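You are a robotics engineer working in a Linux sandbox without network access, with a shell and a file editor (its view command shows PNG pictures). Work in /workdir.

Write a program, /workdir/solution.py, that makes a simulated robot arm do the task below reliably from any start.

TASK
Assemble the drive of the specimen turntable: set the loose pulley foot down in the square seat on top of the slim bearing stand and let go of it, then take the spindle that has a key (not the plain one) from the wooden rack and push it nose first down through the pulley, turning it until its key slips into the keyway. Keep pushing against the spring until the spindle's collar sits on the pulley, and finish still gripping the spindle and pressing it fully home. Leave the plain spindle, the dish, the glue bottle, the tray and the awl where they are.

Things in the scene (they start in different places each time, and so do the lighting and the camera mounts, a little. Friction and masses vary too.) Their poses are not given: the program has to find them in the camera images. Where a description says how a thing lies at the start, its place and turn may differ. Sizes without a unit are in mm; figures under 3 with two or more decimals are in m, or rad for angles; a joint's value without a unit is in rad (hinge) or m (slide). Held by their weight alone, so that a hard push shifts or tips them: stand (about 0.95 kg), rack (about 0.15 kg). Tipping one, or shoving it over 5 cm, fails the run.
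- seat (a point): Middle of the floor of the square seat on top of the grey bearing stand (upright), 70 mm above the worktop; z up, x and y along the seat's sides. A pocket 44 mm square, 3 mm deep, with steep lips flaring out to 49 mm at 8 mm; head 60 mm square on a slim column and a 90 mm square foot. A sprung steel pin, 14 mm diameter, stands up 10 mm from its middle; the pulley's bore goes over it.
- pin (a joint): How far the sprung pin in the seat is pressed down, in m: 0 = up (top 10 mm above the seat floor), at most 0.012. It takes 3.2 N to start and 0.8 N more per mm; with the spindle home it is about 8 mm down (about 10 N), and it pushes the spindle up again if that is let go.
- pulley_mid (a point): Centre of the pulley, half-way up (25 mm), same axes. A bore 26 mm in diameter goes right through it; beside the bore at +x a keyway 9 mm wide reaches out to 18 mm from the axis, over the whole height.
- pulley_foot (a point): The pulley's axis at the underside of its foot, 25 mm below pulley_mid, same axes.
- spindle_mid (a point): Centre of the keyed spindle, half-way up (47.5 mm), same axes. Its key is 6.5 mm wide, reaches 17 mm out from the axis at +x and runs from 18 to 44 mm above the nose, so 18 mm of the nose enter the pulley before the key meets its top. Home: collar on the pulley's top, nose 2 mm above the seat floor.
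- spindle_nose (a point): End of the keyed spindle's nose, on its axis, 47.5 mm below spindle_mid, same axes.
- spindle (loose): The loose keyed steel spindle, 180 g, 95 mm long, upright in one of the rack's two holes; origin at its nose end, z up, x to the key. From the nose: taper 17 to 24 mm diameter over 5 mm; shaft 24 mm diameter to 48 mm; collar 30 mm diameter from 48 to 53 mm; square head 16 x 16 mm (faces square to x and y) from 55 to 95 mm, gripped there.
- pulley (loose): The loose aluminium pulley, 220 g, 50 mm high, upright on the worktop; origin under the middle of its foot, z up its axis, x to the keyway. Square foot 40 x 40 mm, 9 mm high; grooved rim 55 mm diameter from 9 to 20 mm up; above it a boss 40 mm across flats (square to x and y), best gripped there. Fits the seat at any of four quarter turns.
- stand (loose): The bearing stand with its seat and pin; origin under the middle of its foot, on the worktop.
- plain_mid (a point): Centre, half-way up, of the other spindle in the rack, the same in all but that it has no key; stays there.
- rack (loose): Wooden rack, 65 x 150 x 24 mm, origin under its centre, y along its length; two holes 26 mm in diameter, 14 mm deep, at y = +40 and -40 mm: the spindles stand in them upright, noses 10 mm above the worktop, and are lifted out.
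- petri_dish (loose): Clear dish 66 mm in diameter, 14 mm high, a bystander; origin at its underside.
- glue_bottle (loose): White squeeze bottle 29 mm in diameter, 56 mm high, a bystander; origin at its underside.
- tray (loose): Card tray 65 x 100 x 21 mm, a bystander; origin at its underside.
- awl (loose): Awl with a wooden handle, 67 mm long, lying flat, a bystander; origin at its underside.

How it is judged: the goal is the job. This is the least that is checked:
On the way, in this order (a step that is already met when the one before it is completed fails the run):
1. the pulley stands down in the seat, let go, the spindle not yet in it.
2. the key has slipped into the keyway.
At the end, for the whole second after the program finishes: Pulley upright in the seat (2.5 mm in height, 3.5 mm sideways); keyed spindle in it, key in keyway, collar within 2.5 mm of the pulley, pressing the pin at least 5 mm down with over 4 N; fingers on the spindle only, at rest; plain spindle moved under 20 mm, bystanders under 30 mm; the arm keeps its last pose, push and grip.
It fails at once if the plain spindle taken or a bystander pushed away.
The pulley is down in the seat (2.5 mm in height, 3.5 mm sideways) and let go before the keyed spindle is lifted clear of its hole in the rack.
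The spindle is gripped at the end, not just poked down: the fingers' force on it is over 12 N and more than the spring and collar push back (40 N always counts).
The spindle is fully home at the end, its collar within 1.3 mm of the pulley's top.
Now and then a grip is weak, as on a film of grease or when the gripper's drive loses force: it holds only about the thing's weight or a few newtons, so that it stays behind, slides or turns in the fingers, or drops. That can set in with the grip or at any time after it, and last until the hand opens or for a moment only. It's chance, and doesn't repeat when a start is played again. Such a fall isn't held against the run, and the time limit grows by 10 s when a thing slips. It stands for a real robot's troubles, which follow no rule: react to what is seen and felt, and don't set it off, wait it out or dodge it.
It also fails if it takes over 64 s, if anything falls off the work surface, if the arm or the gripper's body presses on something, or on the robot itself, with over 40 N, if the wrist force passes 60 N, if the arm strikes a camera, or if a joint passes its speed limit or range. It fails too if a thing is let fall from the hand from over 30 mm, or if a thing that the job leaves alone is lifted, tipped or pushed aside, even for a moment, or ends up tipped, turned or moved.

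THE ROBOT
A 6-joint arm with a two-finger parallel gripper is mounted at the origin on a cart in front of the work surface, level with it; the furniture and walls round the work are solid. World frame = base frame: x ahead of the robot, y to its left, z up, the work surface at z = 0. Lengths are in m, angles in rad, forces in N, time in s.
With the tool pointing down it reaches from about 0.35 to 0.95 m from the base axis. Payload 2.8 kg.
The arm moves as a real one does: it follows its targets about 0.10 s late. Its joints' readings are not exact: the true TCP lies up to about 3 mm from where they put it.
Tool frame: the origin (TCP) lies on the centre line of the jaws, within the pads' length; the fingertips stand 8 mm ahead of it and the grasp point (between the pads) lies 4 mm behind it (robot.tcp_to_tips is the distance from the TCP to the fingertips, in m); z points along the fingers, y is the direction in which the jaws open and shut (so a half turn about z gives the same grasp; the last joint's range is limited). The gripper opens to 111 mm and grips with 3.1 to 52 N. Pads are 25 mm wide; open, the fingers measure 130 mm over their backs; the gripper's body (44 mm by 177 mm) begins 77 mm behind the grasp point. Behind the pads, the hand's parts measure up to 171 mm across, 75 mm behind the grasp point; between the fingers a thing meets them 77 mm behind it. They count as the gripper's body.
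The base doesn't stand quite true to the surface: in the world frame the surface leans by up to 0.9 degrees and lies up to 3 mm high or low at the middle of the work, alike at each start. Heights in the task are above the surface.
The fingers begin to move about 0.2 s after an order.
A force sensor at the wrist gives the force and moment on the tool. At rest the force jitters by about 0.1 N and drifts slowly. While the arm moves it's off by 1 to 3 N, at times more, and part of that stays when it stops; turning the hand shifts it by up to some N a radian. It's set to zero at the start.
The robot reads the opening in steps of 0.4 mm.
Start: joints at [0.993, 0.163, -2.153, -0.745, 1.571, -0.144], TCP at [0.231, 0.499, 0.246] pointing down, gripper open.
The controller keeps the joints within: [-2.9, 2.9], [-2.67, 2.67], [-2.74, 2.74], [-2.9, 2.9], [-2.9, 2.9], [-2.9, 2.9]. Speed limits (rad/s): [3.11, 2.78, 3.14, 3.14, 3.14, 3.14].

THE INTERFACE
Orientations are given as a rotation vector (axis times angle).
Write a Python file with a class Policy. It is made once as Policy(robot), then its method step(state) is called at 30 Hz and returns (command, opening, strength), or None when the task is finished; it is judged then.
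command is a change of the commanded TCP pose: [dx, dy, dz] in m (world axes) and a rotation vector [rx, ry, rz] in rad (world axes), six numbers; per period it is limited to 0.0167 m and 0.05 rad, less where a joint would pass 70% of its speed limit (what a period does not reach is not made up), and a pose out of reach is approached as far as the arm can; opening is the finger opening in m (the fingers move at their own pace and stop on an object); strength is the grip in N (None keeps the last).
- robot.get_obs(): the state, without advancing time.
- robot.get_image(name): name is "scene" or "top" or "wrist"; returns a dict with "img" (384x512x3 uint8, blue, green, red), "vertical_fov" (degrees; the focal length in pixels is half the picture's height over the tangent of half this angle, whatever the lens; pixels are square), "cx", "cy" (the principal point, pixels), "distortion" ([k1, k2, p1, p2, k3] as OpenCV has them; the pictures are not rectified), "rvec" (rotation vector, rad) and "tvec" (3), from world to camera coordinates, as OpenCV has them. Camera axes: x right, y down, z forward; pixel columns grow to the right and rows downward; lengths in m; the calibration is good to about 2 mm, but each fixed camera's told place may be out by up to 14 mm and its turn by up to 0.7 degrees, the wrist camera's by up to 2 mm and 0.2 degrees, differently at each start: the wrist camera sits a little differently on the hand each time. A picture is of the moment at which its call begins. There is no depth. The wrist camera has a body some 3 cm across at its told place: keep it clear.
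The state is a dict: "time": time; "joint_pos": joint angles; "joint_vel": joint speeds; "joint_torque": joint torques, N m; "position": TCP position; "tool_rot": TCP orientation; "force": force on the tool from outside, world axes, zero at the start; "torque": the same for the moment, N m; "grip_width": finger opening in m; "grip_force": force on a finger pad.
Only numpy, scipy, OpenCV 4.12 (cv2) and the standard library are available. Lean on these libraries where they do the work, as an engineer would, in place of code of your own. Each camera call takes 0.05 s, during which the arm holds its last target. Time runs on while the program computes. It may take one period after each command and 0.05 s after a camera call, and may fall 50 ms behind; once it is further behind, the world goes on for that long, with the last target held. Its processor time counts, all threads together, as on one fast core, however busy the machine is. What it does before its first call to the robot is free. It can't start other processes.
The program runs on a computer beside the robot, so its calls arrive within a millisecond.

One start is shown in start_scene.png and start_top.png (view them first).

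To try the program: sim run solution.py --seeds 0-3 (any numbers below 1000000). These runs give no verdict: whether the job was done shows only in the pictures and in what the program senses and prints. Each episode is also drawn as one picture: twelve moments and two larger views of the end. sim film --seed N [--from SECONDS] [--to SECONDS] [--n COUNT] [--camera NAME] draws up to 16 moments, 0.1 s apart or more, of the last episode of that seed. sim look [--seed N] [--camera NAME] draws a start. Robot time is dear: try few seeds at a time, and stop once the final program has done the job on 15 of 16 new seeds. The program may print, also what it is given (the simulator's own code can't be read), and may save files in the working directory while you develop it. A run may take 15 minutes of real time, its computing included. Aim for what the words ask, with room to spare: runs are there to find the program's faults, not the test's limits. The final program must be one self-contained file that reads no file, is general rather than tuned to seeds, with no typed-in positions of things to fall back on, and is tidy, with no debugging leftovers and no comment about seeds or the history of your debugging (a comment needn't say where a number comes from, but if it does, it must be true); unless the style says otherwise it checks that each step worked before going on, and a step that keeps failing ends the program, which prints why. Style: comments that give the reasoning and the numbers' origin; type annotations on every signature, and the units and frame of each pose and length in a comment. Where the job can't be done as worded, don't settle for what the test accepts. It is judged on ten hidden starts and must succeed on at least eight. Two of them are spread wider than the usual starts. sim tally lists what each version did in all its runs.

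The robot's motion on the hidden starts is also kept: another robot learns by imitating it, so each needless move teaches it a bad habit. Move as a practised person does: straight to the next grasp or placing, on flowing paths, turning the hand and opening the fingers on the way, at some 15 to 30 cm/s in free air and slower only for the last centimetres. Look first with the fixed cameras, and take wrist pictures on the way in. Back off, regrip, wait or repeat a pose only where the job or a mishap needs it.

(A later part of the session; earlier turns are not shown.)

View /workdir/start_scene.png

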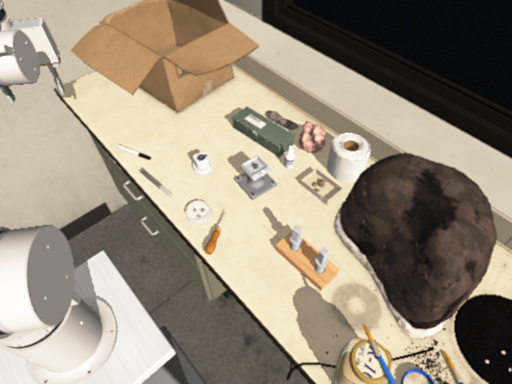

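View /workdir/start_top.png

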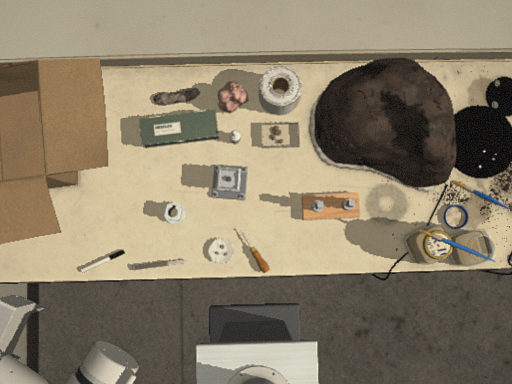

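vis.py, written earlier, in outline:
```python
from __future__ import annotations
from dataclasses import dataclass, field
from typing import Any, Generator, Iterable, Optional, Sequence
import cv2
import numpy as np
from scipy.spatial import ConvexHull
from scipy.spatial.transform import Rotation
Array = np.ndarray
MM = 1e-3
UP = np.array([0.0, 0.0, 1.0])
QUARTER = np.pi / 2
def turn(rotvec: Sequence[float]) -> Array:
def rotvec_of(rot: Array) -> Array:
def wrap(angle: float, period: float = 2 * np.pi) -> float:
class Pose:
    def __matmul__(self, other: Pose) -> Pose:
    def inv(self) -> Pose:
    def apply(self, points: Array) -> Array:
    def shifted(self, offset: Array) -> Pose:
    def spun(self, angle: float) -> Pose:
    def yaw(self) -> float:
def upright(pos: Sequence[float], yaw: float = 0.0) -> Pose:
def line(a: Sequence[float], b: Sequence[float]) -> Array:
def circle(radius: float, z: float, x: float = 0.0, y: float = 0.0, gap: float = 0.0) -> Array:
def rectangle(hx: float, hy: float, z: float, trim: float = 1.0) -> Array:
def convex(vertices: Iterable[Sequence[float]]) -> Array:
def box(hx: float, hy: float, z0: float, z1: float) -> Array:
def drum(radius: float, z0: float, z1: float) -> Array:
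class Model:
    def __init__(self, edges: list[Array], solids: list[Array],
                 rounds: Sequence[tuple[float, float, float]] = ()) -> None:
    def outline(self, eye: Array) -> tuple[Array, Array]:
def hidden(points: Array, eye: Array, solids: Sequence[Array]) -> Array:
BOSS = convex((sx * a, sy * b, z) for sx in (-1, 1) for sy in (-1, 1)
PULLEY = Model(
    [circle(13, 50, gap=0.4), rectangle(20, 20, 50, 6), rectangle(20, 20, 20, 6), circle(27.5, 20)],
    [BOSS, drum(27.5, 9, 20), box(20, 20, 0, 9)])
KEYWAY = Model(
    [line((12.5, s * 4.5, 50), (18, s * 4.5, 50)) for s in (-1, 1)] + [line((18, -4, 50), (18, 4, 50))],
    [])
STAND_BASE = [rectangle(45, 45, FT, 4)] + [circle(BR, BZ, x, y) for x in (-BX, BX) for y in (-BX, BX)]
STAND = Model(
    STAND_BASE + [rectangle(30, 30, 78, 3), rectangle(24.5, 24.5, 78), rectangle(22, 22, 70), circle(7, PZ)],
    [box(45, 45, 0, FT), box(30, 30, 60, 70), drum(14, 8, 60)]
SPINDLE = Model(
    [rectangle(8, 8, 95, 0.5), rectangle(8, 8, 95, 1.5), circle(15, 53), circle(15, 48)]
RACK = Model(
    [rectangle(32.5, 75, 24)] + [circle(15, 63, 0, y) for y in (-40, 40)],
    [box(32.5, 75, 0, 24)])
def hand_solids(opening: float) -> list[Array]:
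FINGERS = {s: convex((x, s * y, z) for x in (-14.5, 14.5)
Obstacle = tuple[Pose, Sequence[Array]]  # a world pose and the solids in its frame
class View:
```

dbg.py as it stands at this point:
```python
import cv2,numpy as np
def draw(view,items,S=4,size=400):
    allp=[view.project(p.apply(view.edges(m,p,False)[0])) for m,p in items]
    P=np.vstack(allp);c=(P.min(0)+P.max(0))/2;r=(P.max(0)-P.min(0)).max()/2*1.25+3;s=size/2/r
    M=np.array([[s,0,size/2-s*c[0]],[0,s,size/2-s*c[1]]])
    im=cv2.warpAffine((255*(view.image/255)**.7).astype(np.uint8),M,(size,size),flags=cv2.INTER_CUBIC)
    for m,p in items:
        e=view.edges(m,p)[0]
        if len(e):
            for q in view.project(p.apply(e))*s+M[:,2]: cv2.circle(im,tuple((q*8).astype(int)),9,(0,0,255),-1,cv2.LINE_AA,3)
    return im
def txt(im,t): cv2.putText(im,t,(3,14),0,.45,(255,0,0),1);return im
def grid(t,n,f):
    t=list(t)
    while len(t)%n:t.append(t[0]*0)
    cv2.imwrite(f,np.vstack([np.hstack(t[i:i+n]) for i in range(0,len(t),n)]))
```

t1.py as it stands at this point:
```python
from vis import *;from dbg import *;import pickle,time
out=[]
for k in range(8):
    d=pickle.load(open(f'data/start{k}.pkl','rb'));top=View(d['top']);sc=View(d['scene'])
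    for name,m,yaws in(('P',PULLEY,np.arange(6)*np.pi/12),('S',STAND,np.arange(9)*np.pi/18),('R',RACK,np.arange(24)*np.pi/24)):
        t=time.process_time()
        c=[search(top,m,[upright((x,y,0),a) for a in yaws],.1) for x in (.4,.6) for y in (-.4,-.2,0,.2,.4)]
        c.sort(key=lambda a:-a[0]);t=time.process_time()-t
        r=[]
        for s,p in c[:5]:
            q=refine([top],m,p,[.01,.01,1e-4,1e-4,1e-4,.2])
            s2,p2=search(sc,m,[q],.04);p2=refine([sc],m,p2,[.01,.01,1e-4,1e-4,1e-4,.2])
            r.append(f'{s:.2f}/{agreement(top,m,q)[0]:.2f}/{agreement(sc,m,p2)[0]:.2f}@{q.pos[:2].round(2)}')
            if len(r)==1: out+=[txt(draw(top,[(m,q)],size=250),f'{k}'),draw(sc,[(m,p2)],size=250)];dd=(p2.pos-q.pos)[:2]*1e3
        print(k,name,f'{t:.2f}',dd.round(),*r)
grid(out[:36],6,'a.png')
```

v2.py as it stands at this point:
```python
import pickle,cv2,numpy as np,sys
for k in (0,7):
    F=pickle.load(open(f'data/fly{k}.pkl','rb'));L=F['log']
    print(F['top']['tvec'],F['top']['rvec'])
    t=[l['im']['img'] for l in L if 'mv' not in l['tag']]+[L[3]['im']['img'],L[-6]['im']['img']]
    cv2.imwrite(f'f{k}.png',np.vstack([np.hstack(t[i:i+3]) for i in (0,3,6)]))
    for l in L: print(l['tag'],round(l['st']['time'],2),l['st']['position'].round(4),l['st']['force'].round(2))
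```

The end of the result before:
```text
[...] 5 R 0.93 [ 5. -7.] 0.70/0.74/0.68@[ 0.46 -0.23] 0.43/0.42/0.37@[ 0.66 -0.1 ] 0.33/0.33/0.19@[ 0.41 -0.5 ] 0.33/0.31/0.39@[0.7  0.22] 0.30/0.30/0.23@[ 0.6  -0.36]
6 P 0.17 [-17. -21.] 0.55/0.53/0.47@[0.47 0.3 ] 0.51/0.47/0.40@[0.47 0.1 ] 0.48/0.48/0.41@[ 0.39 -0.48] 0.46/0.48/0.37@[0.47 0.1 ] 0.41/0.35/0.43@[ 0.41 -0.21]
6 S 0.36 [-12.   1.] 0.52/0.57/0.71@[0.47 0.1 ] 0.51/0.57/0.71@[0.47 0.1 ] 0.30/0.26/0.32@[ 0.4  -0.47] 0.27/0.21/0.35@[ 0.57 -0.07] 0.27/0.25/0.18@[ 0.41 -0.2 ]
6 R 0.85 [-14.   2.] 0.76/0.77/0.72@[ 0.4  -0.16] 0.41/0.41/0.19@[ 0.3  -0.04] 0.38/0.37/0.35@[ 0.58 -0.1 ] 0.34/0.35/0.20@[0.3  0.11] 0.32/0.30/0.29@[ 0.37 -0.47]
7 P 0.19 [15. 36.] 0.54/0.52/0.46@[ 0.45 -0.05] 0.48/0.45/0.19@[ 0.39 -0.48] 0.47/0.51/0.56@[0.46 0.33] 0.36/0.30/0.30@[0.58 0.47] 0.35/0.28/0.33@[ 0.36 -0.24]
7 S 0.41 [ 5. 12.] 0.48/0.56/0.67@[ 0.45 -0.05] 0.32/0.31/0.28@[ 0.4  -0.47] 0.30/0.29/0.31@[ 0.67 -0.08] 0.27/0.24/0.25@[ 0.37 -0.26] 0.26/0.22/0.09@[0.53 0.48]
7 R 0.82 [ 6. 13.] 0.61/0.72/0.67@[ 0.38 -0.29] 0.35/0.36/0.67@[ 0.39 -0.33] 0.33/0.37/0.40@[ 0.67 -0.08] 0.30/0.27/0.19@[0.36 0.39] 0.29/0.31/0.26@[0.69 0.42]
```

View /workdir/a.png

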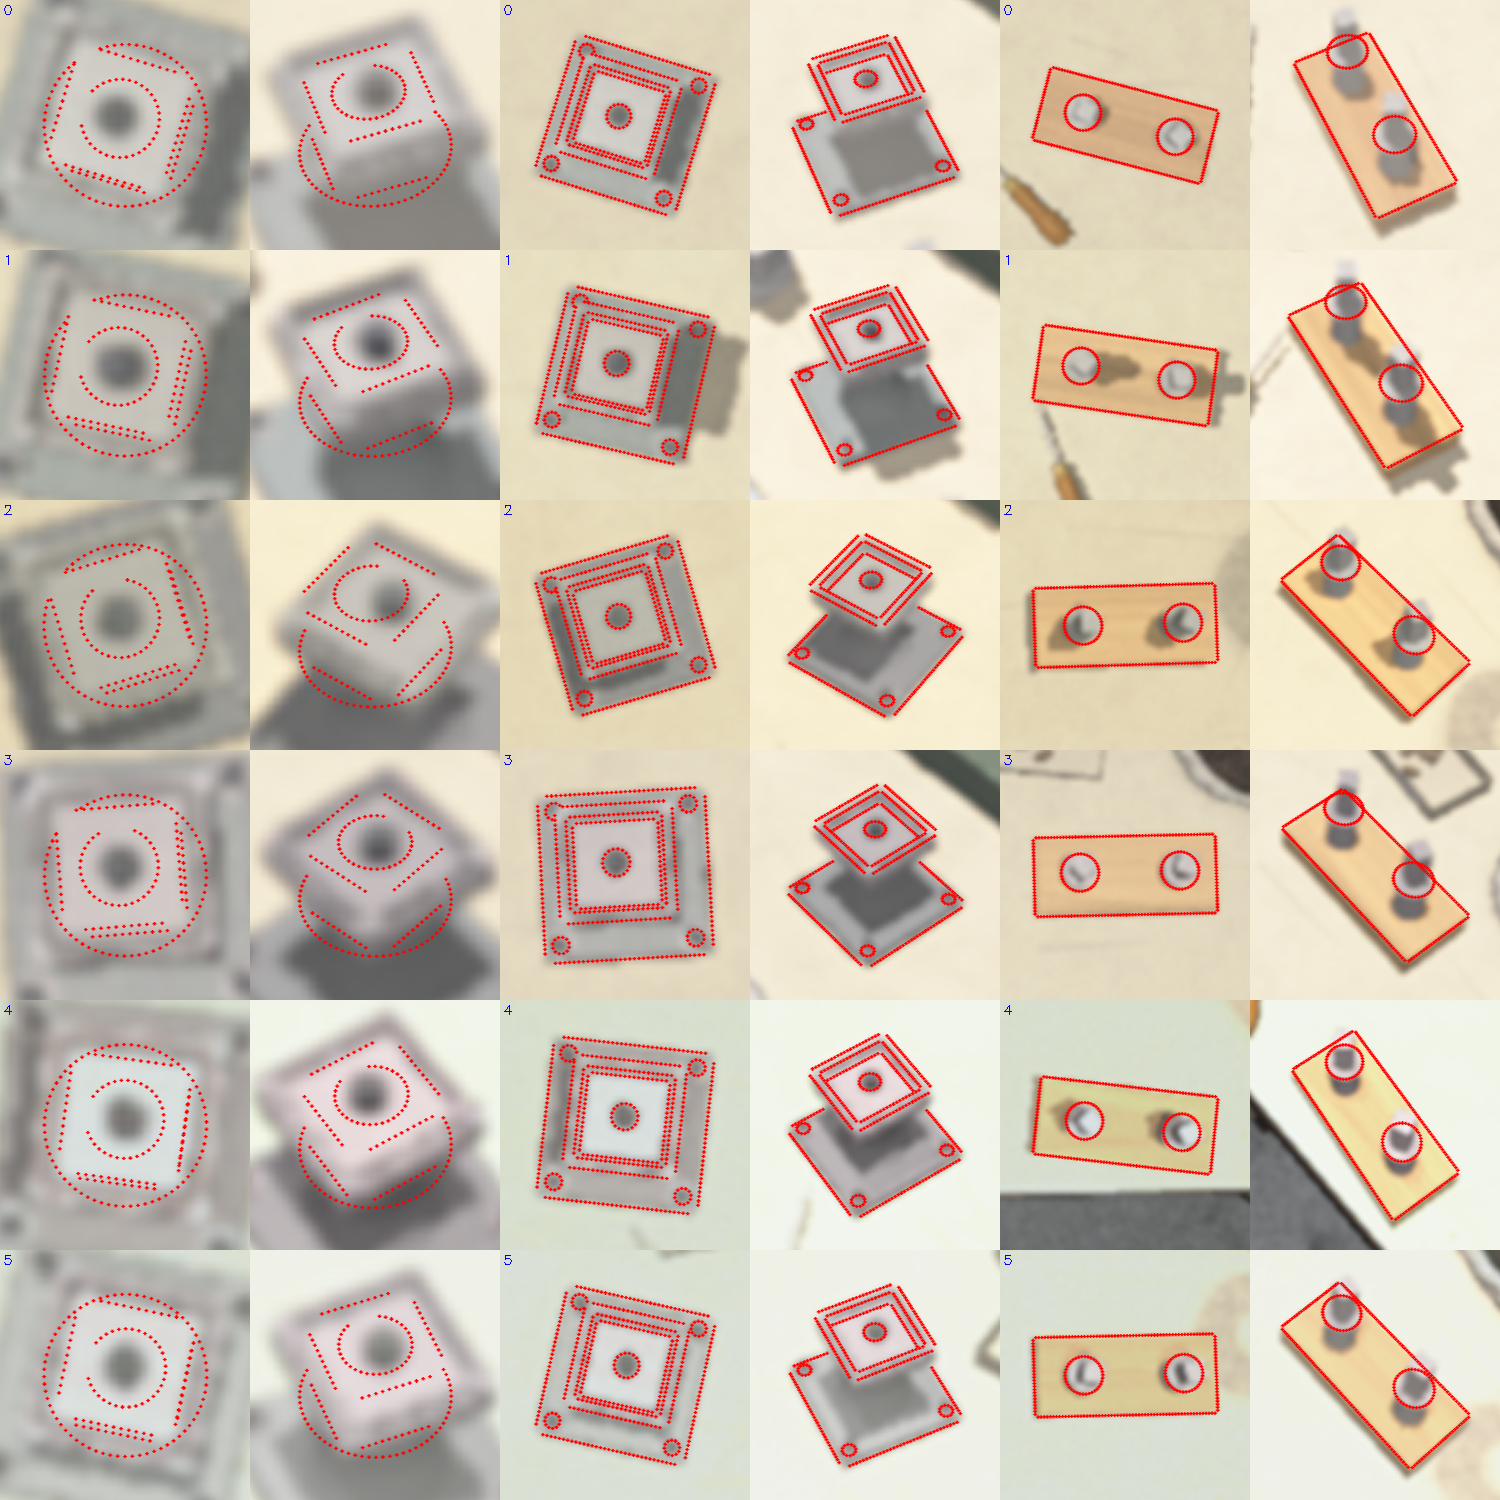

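```bash
cd /workdir; cat > vis2.py <<'E'


# Pose spreads for refine(): along x, y, z (m), then about them (rad).
ON_TABLE = (0.02, 0.02, 1e-4, 1e-4, 1e-4, 0.3)      # one distant picture tells no height
STANDING = (0.02, 0.02, 0.003, 0.003, 0.003, 0.3)   # surface and arm are each good to 3 mm in height
IN_HAND = (0.003, 0.003, 0.003, 0.03, 0.05, 0.05)


def islands(top: View, feature: Array, radius: float, count: int) -> list[Array]:
    """World points (m) within reach where a feature map fills a disc of radius (m) but not round it."""
    inner = radius * top.focal / top.eye[2]
    size = int(2.1 * inner)
    distance = np.hypot(*np.mgrid[-size:size + 1, -size:size + 1])
    disc, ring = distance < inner, (distance > 1.5 * inner) & (distance < size)
    response = cv2.filter2D(feature, -1, (disc / disc.sum() - ring / ring.sum()).astype(np.float32))
    rows, columns = np.nonzero((response == cv2.dilate(response, np.ones((size, size)))) & (response > 0))
    found = []
    for i in np.argsort(-response[rows, columns]):
        point = top.on_level(np.array([columns[i], rows[i]]), 0.03) * [1, 1, 0]
        if point[0] > 0.25 and 0.33 < np.linalg.norm(point) < 0.95:
            found.append(point)
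        if len(found) == count:
            break
    return found


def locate(view: View, model: Model, guesses: Iterable[Pose], radius: float) -> tuple[float, Pose]:
    """(agreement, world pose) of a part near the guesses (within radius, m) in a fixed camera."""
    pose = refine([view], model, search(view, model, guesses, radius)[1], ON_TABLE)
    return agreement(view, model, pose)[0], pose


def spins(pose: Pose, count: int, period: float = QUARTER) -> list[Pose]:
    """The pose at count even turns over its period of symmetry (rad)."""
    return [pose.spun(period * i / count) for i in range(count)]


def bore_darkness(view: View, pulley: Pose) -> float:
    """How much darker (0 to 1) the bore's mouth is than the top face round it; seen obliquely it is black."""
    mouth, face = (view.sample(view.project(pulley.apply(circle(r, 50)[:, :3] * MM))[None]).mean()
                   for r in (6, 18))
    return float(np.clip(1 - mouth / face, 0, 1))


def survey(top: View, scene: View) -> tuple[Pose, Pose, Pose]:
    """World poses of pulley, stand and rack, good to the fixed cameras' 2 to 3 cm."""
    busy = np.linalg.norm(top.field, axis=2)
    blue, _, red = cv2.split(top.image)
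    orange = np.clip(((red - blue) / (red + blue + 30) - 0.15) * 10, 0, 1)
    _, stand = max((locate(top, STAND, spins(upright(p), 8), 0.025) for p in islands(top, busy, 0.05, 4)),
                   key=lambda hit: hit[0])
    _, rack = max((locate(top, RACK, spins(upright(p), 18, np.pi), 0.04) for p in islands(top, orange, 0.055, 2)),
                  key=lambda hit: hit[0])
    # The stand tells how far the two cameras disagree, so both can vote on the small pulley.
    offset = locate(scene, STAND, [stand], 0.05)[1].pos - stand.pos
    votes = []
    for point in islands(top, busy, 0.028, 9):
        if min(np.linalg.norm(point - other.pos) for other in (stand, rack)) > 0.07:
            above, pulley = locate(top, PULLEY, spins(upright(point), 4), 0.02)
            aside, seen = locate(scene, PULLEY, [pulley.shifted(offset).spun(a) for a in (-0.3, 0, 0.3)], 0.012)
            votes.append((above + aside + bore_darkness(scene, seen), pulley))
    print(sorted([(round(v[0],2),tuple(v[1].pos[:2].round(2).tolist())) for v in votes])[::-1][:4])
    return max(votes, key=lambda hit: hit[0])[1], stand, rack
E
cat vis2.py >> vis.py
cat > t1.py <<'E'
from vis import *;from dbg import *;import pickle,time
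out=[]
for k in range(8):
    d=pickle.load(open(f'data/start{k}.pkl','rb'));t=time.process_time();top=View(d['top']);sc=View(d['scene'])
    r=survey(top,sc);print(k,time.process_time()-t)
    out+=[draw(top,[(m,p)],size=250) for m,p in zip((PULLEY,STAND,RACK),r)]
grid(out,6,'a.png')
out=[]
for k in (0,7):
    F=pickle.load(open(f'data/fly{k}.pkl','rb'));top=View(F['top']);P,S,R=survey(top,View(F['scene']))
    V=[View(l['im'],[(Pose(turn(l['st']['tool_rot']),l['st']['position']),hand_solids(l['st']['grip_width']))]) for l in F['log']]
    for name,m,p0,sp in(('P',PULLEY,P,6),('S',STAND,S,1),('A',SPINDLE,R@upright((0,.04,.01)),6),('B',SPINDLE,R@upright((0,-.04,.01)),6)):
        use=[]
        for i,v in enumerate(V):
            if len(v.edges(m,p0)[0])<.7*len(v.edges(m,p0,False)[0]):continue
            t=time.process_time()
            s,p=search(v,m,spins(p0,sp),.03);p=refine([v],m,p,STANDING);t=time.process_time()-t
            print(k,name,i,F['log'][i]['tag'],f'{s:.2f} {agreement(v,m,p)[0]:.2f}',(p.pos*1e3).round(1),round(np.degrees(wrap(p.yaw,QUARTER)),1),f'{t:.3f}');use.append(v);last=p
        p=refine(use,m,last,STANDING,upright(p0.pos,last.yaw));print('ALL',(p.pos*1e3).round(1),np.degrees(wrap(p.yaw,QUARTER)).round(1),(p0.pos*1e3).round(1),np.degrees(wrap(p0.yaw,QUARTER)).round(1))
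        out+=[draw(v,[(m,p)]) for v in (use[len(use)//3],use[-2])]
grid(out,4,'b.png')
E
python3 t1.py
```

View /workdir/b.png

```text
[(1.45, (0.48, 0.29)), (0.69, (0.7, -0.05)), (0.63, (0.42, 0.11)), (0.61, (0.38, -0.03))]
0 0.810395312
[(1.7, (0.58, 0.25)), (1.1, (0.5, -0.16)), (0.69, (0.71, -0.07)), (0.67, (0.6, 0.49))]
1 0.5575945980000001
[(1.81, (0.45, 0.24)), (0.57, (0.68, 0.05)), (0.56, (0.58, 0.5)), (0.53, (0.38, 0.13))]
2 0.5022088940000002
[(1.81, (0.48, 0.29)), (0.8, (0.78, 0.05)), (0.7, (0.68, -0.07)), (0.58, (0.58, 0.47))]
3 0.7521613770000002
[(1.74, (0.48, 0.21)), (0.74, (0.8, 0.06)), (0.67, (0.59, 0.48)), (0.51, (0.81, 0.15))]
4 0.6488633080000001
[(0.78, (0.56, 0.2)), (0.71, (0.66, -0.05)), (0.7, (0.77, 0.06)), (0.48, (0.8, 0.16))]
5 0.5243393110000003
[(1.67, (0.47, 0.3)), (0.71, (0.78, 0.05)), (0.66, (0.58, -0.07)), (0.57, (0.59, 0.48))]
6 0.6621058120000001
[(1.78, (0.46, 0.33)), (0.62, (0.4, -0.15)), (0.61, (0.68, -0.03)), (0.53, (0.82, 0.04))]
7 0.5501666360000002
[(1.34, (0.56, 0.2)), (0.73, (0.77, 0.06)), (0.71, (0.66, -0.05)), (0.47, (0.8, 0.16))]
0 P 3 p_mv 0.70 0.75 [571.8 193.4  -6.6] -32.1 0.061
0 P 4 p 0.68 0.71 [571.5 193.5  -5.9] -32.2 0.041
0 P 5 p_mv 0.66 0.71 [571.7 193.4  -5.9] -32.0 0.041
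0 P 6 p 0.64 0.72 [571.7 193.5  -5.9] -32.0 0.044
0 P 7 s_mv 0.63 0.73 [571.5 193.4  -6.4] -32.2 0.042
0 P 8 s_mv 0.58 0.63 [570.7 193.7  -6. ] -30.4 0.036
0 P 9 s 0.56 0.62 [570.6 193.7  -5.2] -32.7 0.037
0 P 10 s_mv 0.64 0.69 [570.1 193.9  -6.8] -32.2 0.039
0 P 11 s 0.68 0.74 [570.  194.   -6.3] -32.8 0.040
0 P 12 k_mv 0.70 0.74 [570.  194.2  -6.1] -32.3 0.043
ALL [571.  193.6  -5.3] -32.5 [559.9 195.4   0. ] -14.2
0 S 8 s_mv 0.44 0.57 [560.  -15.2  -0. ] -14.0 0.020
0 S 9 s 0.53 0.68 [561.5 -14.5  -2.2] -14.3 0.021
0 S 10 s_mv 0.55 0.55 [ 5.608e+02 -1.410e+01 -1.000e-01] -14.2 0.017
0 S 11 s 0.49 0.58 [560.4 -15.5  -2.1] -14.1 0.016
0 S 12 k_mv 0.58 0.75 [560.4 -16.7  -5.3] -14.2 0.018
0 S 13 k 0.67 0.81 [559.4 -16.7  -4.9] -14.4 0.029
0 S 14 k_mv 0.59 0.81 [559.3 -17.1  -4.4] -14.3 0.031
0 S 15 k 0.54 0.55 [558.1 -17.5  -3.6] -14.6 0.031
0 S 16 k_mv 0.54 0.55 [557.4 -18.1  -2.2] -14.8 0.030
0 S 17 k_mv 0.53 0.55 [ 5.566e+02 -2.050e+01  4.000e-01] -14.8 0.030
ALL [557.6 -20.4   1.2] -14.9 [547.5 -11.    0. ] -14.8
0 A 13 k 0.55 0.52 [ 482.9 -183.2    9.3] -19.3 0.034
0 A 14 k_mv 0.60 0.67 [ 477.7 -201.     7.2] -16.1 0.037
0 A 15 k 0.53 0.67 [ 477.5 -202.1    6.7] -16.3 0.038
0 A 16 k_mv 0.54 0.59 [ 477.9 -202.     7.6] -17.3 0.034
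0 A 17 k_mv 0.57 0.81 [ 475.6 -203.6    2.7] -13.2 0.031
0 A 18 k_mv 0.49 0.73 [ 475.2 -203.     0.5] -14.2 0.038
0 A 19 k 0.55 0.75 [ 475.1 -202.4    4. ] -14.1 0.040
ALL [ 475.7 -203.2    3.7] -14.3 [ 463.6 -191.9   10. ] -1.0
0 B 16 k_mv 0.37 0.60 [ 476.1 -279.7    8.7] -26.1 0.029
0 B 17 k_mv 0.43 0.68 [ 475.2 -283.4    3.4] 9.0 0.030
0 B 18 k_mv 0.41 0.48 [ 474.5 -282.2    8.5] -20.5 0.030
0 B 19 k 0.40 0.60 [ 474.2 -282.2    8.7] -15.2 0.030
ALL [ 474.8 -283.7    5. ] -4.9 [ 462.2 -271.9   10. ] -1.0
[(1.66, (0.47, 0.3)), (0.64, (0.79, 0.06)), (0.63, (0.58, -0.07)), (0.6, (0.59, 0.48))]
7 P 0 p_mv 0.72 0.81 [473.2 300.7  -1.6] -26.0 0.025
7 P 1 p_mv 0.74 0.77 [473.2 299.6  -3.6] -26.8 0.027
7 P 2 p_mv 0.77 0.79 [472.3 299.5  -4.4] -26.2 0.030
7 P 3 p_mv 0.66 0.66 [471.6 299.6  -3.9] -25.8 0.034
7 P 4 p 0.73 0.75 [471.1 299.6  -3.7] -26.2 0.033
7 P 5 p_mv 0.73 0.73 [471.5 299.7  -3.1] -26.2 0.034
7 P 6 p 0.72 0.77 [471.5 299.7  -3.5] -26.2 0.038
7 P 7 s_mv 0.78 0.82 [471.5 299.9  -3.4] -26.4 0.036
7 P 8 s_mv 0.76 0.76 [471.1 300.4  -3. ] -25.2 0.035
7 P 9 s_mv 0.70 0.86 [470.8 300.1  -1.6] -26.7 0.032
ALL [471.7 300.   -1.8] -26.3 [473.4 300.5  -0. ] -25.3
7 S 9 s_mv 0.57 0.58 [462.9  98.8  -2.9] -9.2 0.016
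7 S 10 s_mv 0.65 0.67 [462.5  98.4  -1.2] -9.4 0.019
7 S 11 s 0.64 0.64 [ 4.625e+02  9.800e+01 -4.000e-01] -9.3 0.019
7 S 12 s_mv 0.65 0.65 [462.4  97.2   0.6] -9.4 0.019
7 S 13 s 0.54 0.63 [462.5  96.3   1.2] -9.2 0.020
ALL [ 4.623e+02  9.790e+01 -1.000e-01] -9.3 [466.5  98.9   0. ] -9.3
7 A 15 k_mv 0.75 0.79 [ 392.9 -201.6    3.9] 38.6 0.041
7 A 16 k 0.72 0.75 [ 393.1 -201.1    5.3] 38.1 0.042
7 A 17 k_mv 0.73 0.75 [ 392.9 -200.7    5.4] 38.4 0.045
7 A 18 k 0.69 0.79 [ 392.5 -200.3    4.5] 38.1 0.043
7 A 19 k_mv 0.66 0.78 [ 392.8 -200.8    5.7] 36.6 0.049
ALL [ 393.  -201.1    6.1] 37.5 [ 400.2 -200.3   10. ] -6.0
7 B 15 k_mv 0.62 0.74 [ 401.5 -121.     4.2] -0.9 0.029
7 B 16 k 0.66 0.71 [ 401.4 -120.3    3.6] -0.4 0.033
7 B 17 k_mv 0.56 0.70 [ 401.4 -120.5    5.4] 1.0 0.032
7 B 18 k 0.54 0.65 [ 401.3 -120.     5.3] 2.1 0.036
7 B 19 k_mv 0.56 0.65 [ 401.5 -120.5    6.1] 3.2 0.033
ALL [ 401.5 -121.2    6.7] 1.8 [ 408.5 -120.7   10. ] -6.0
```

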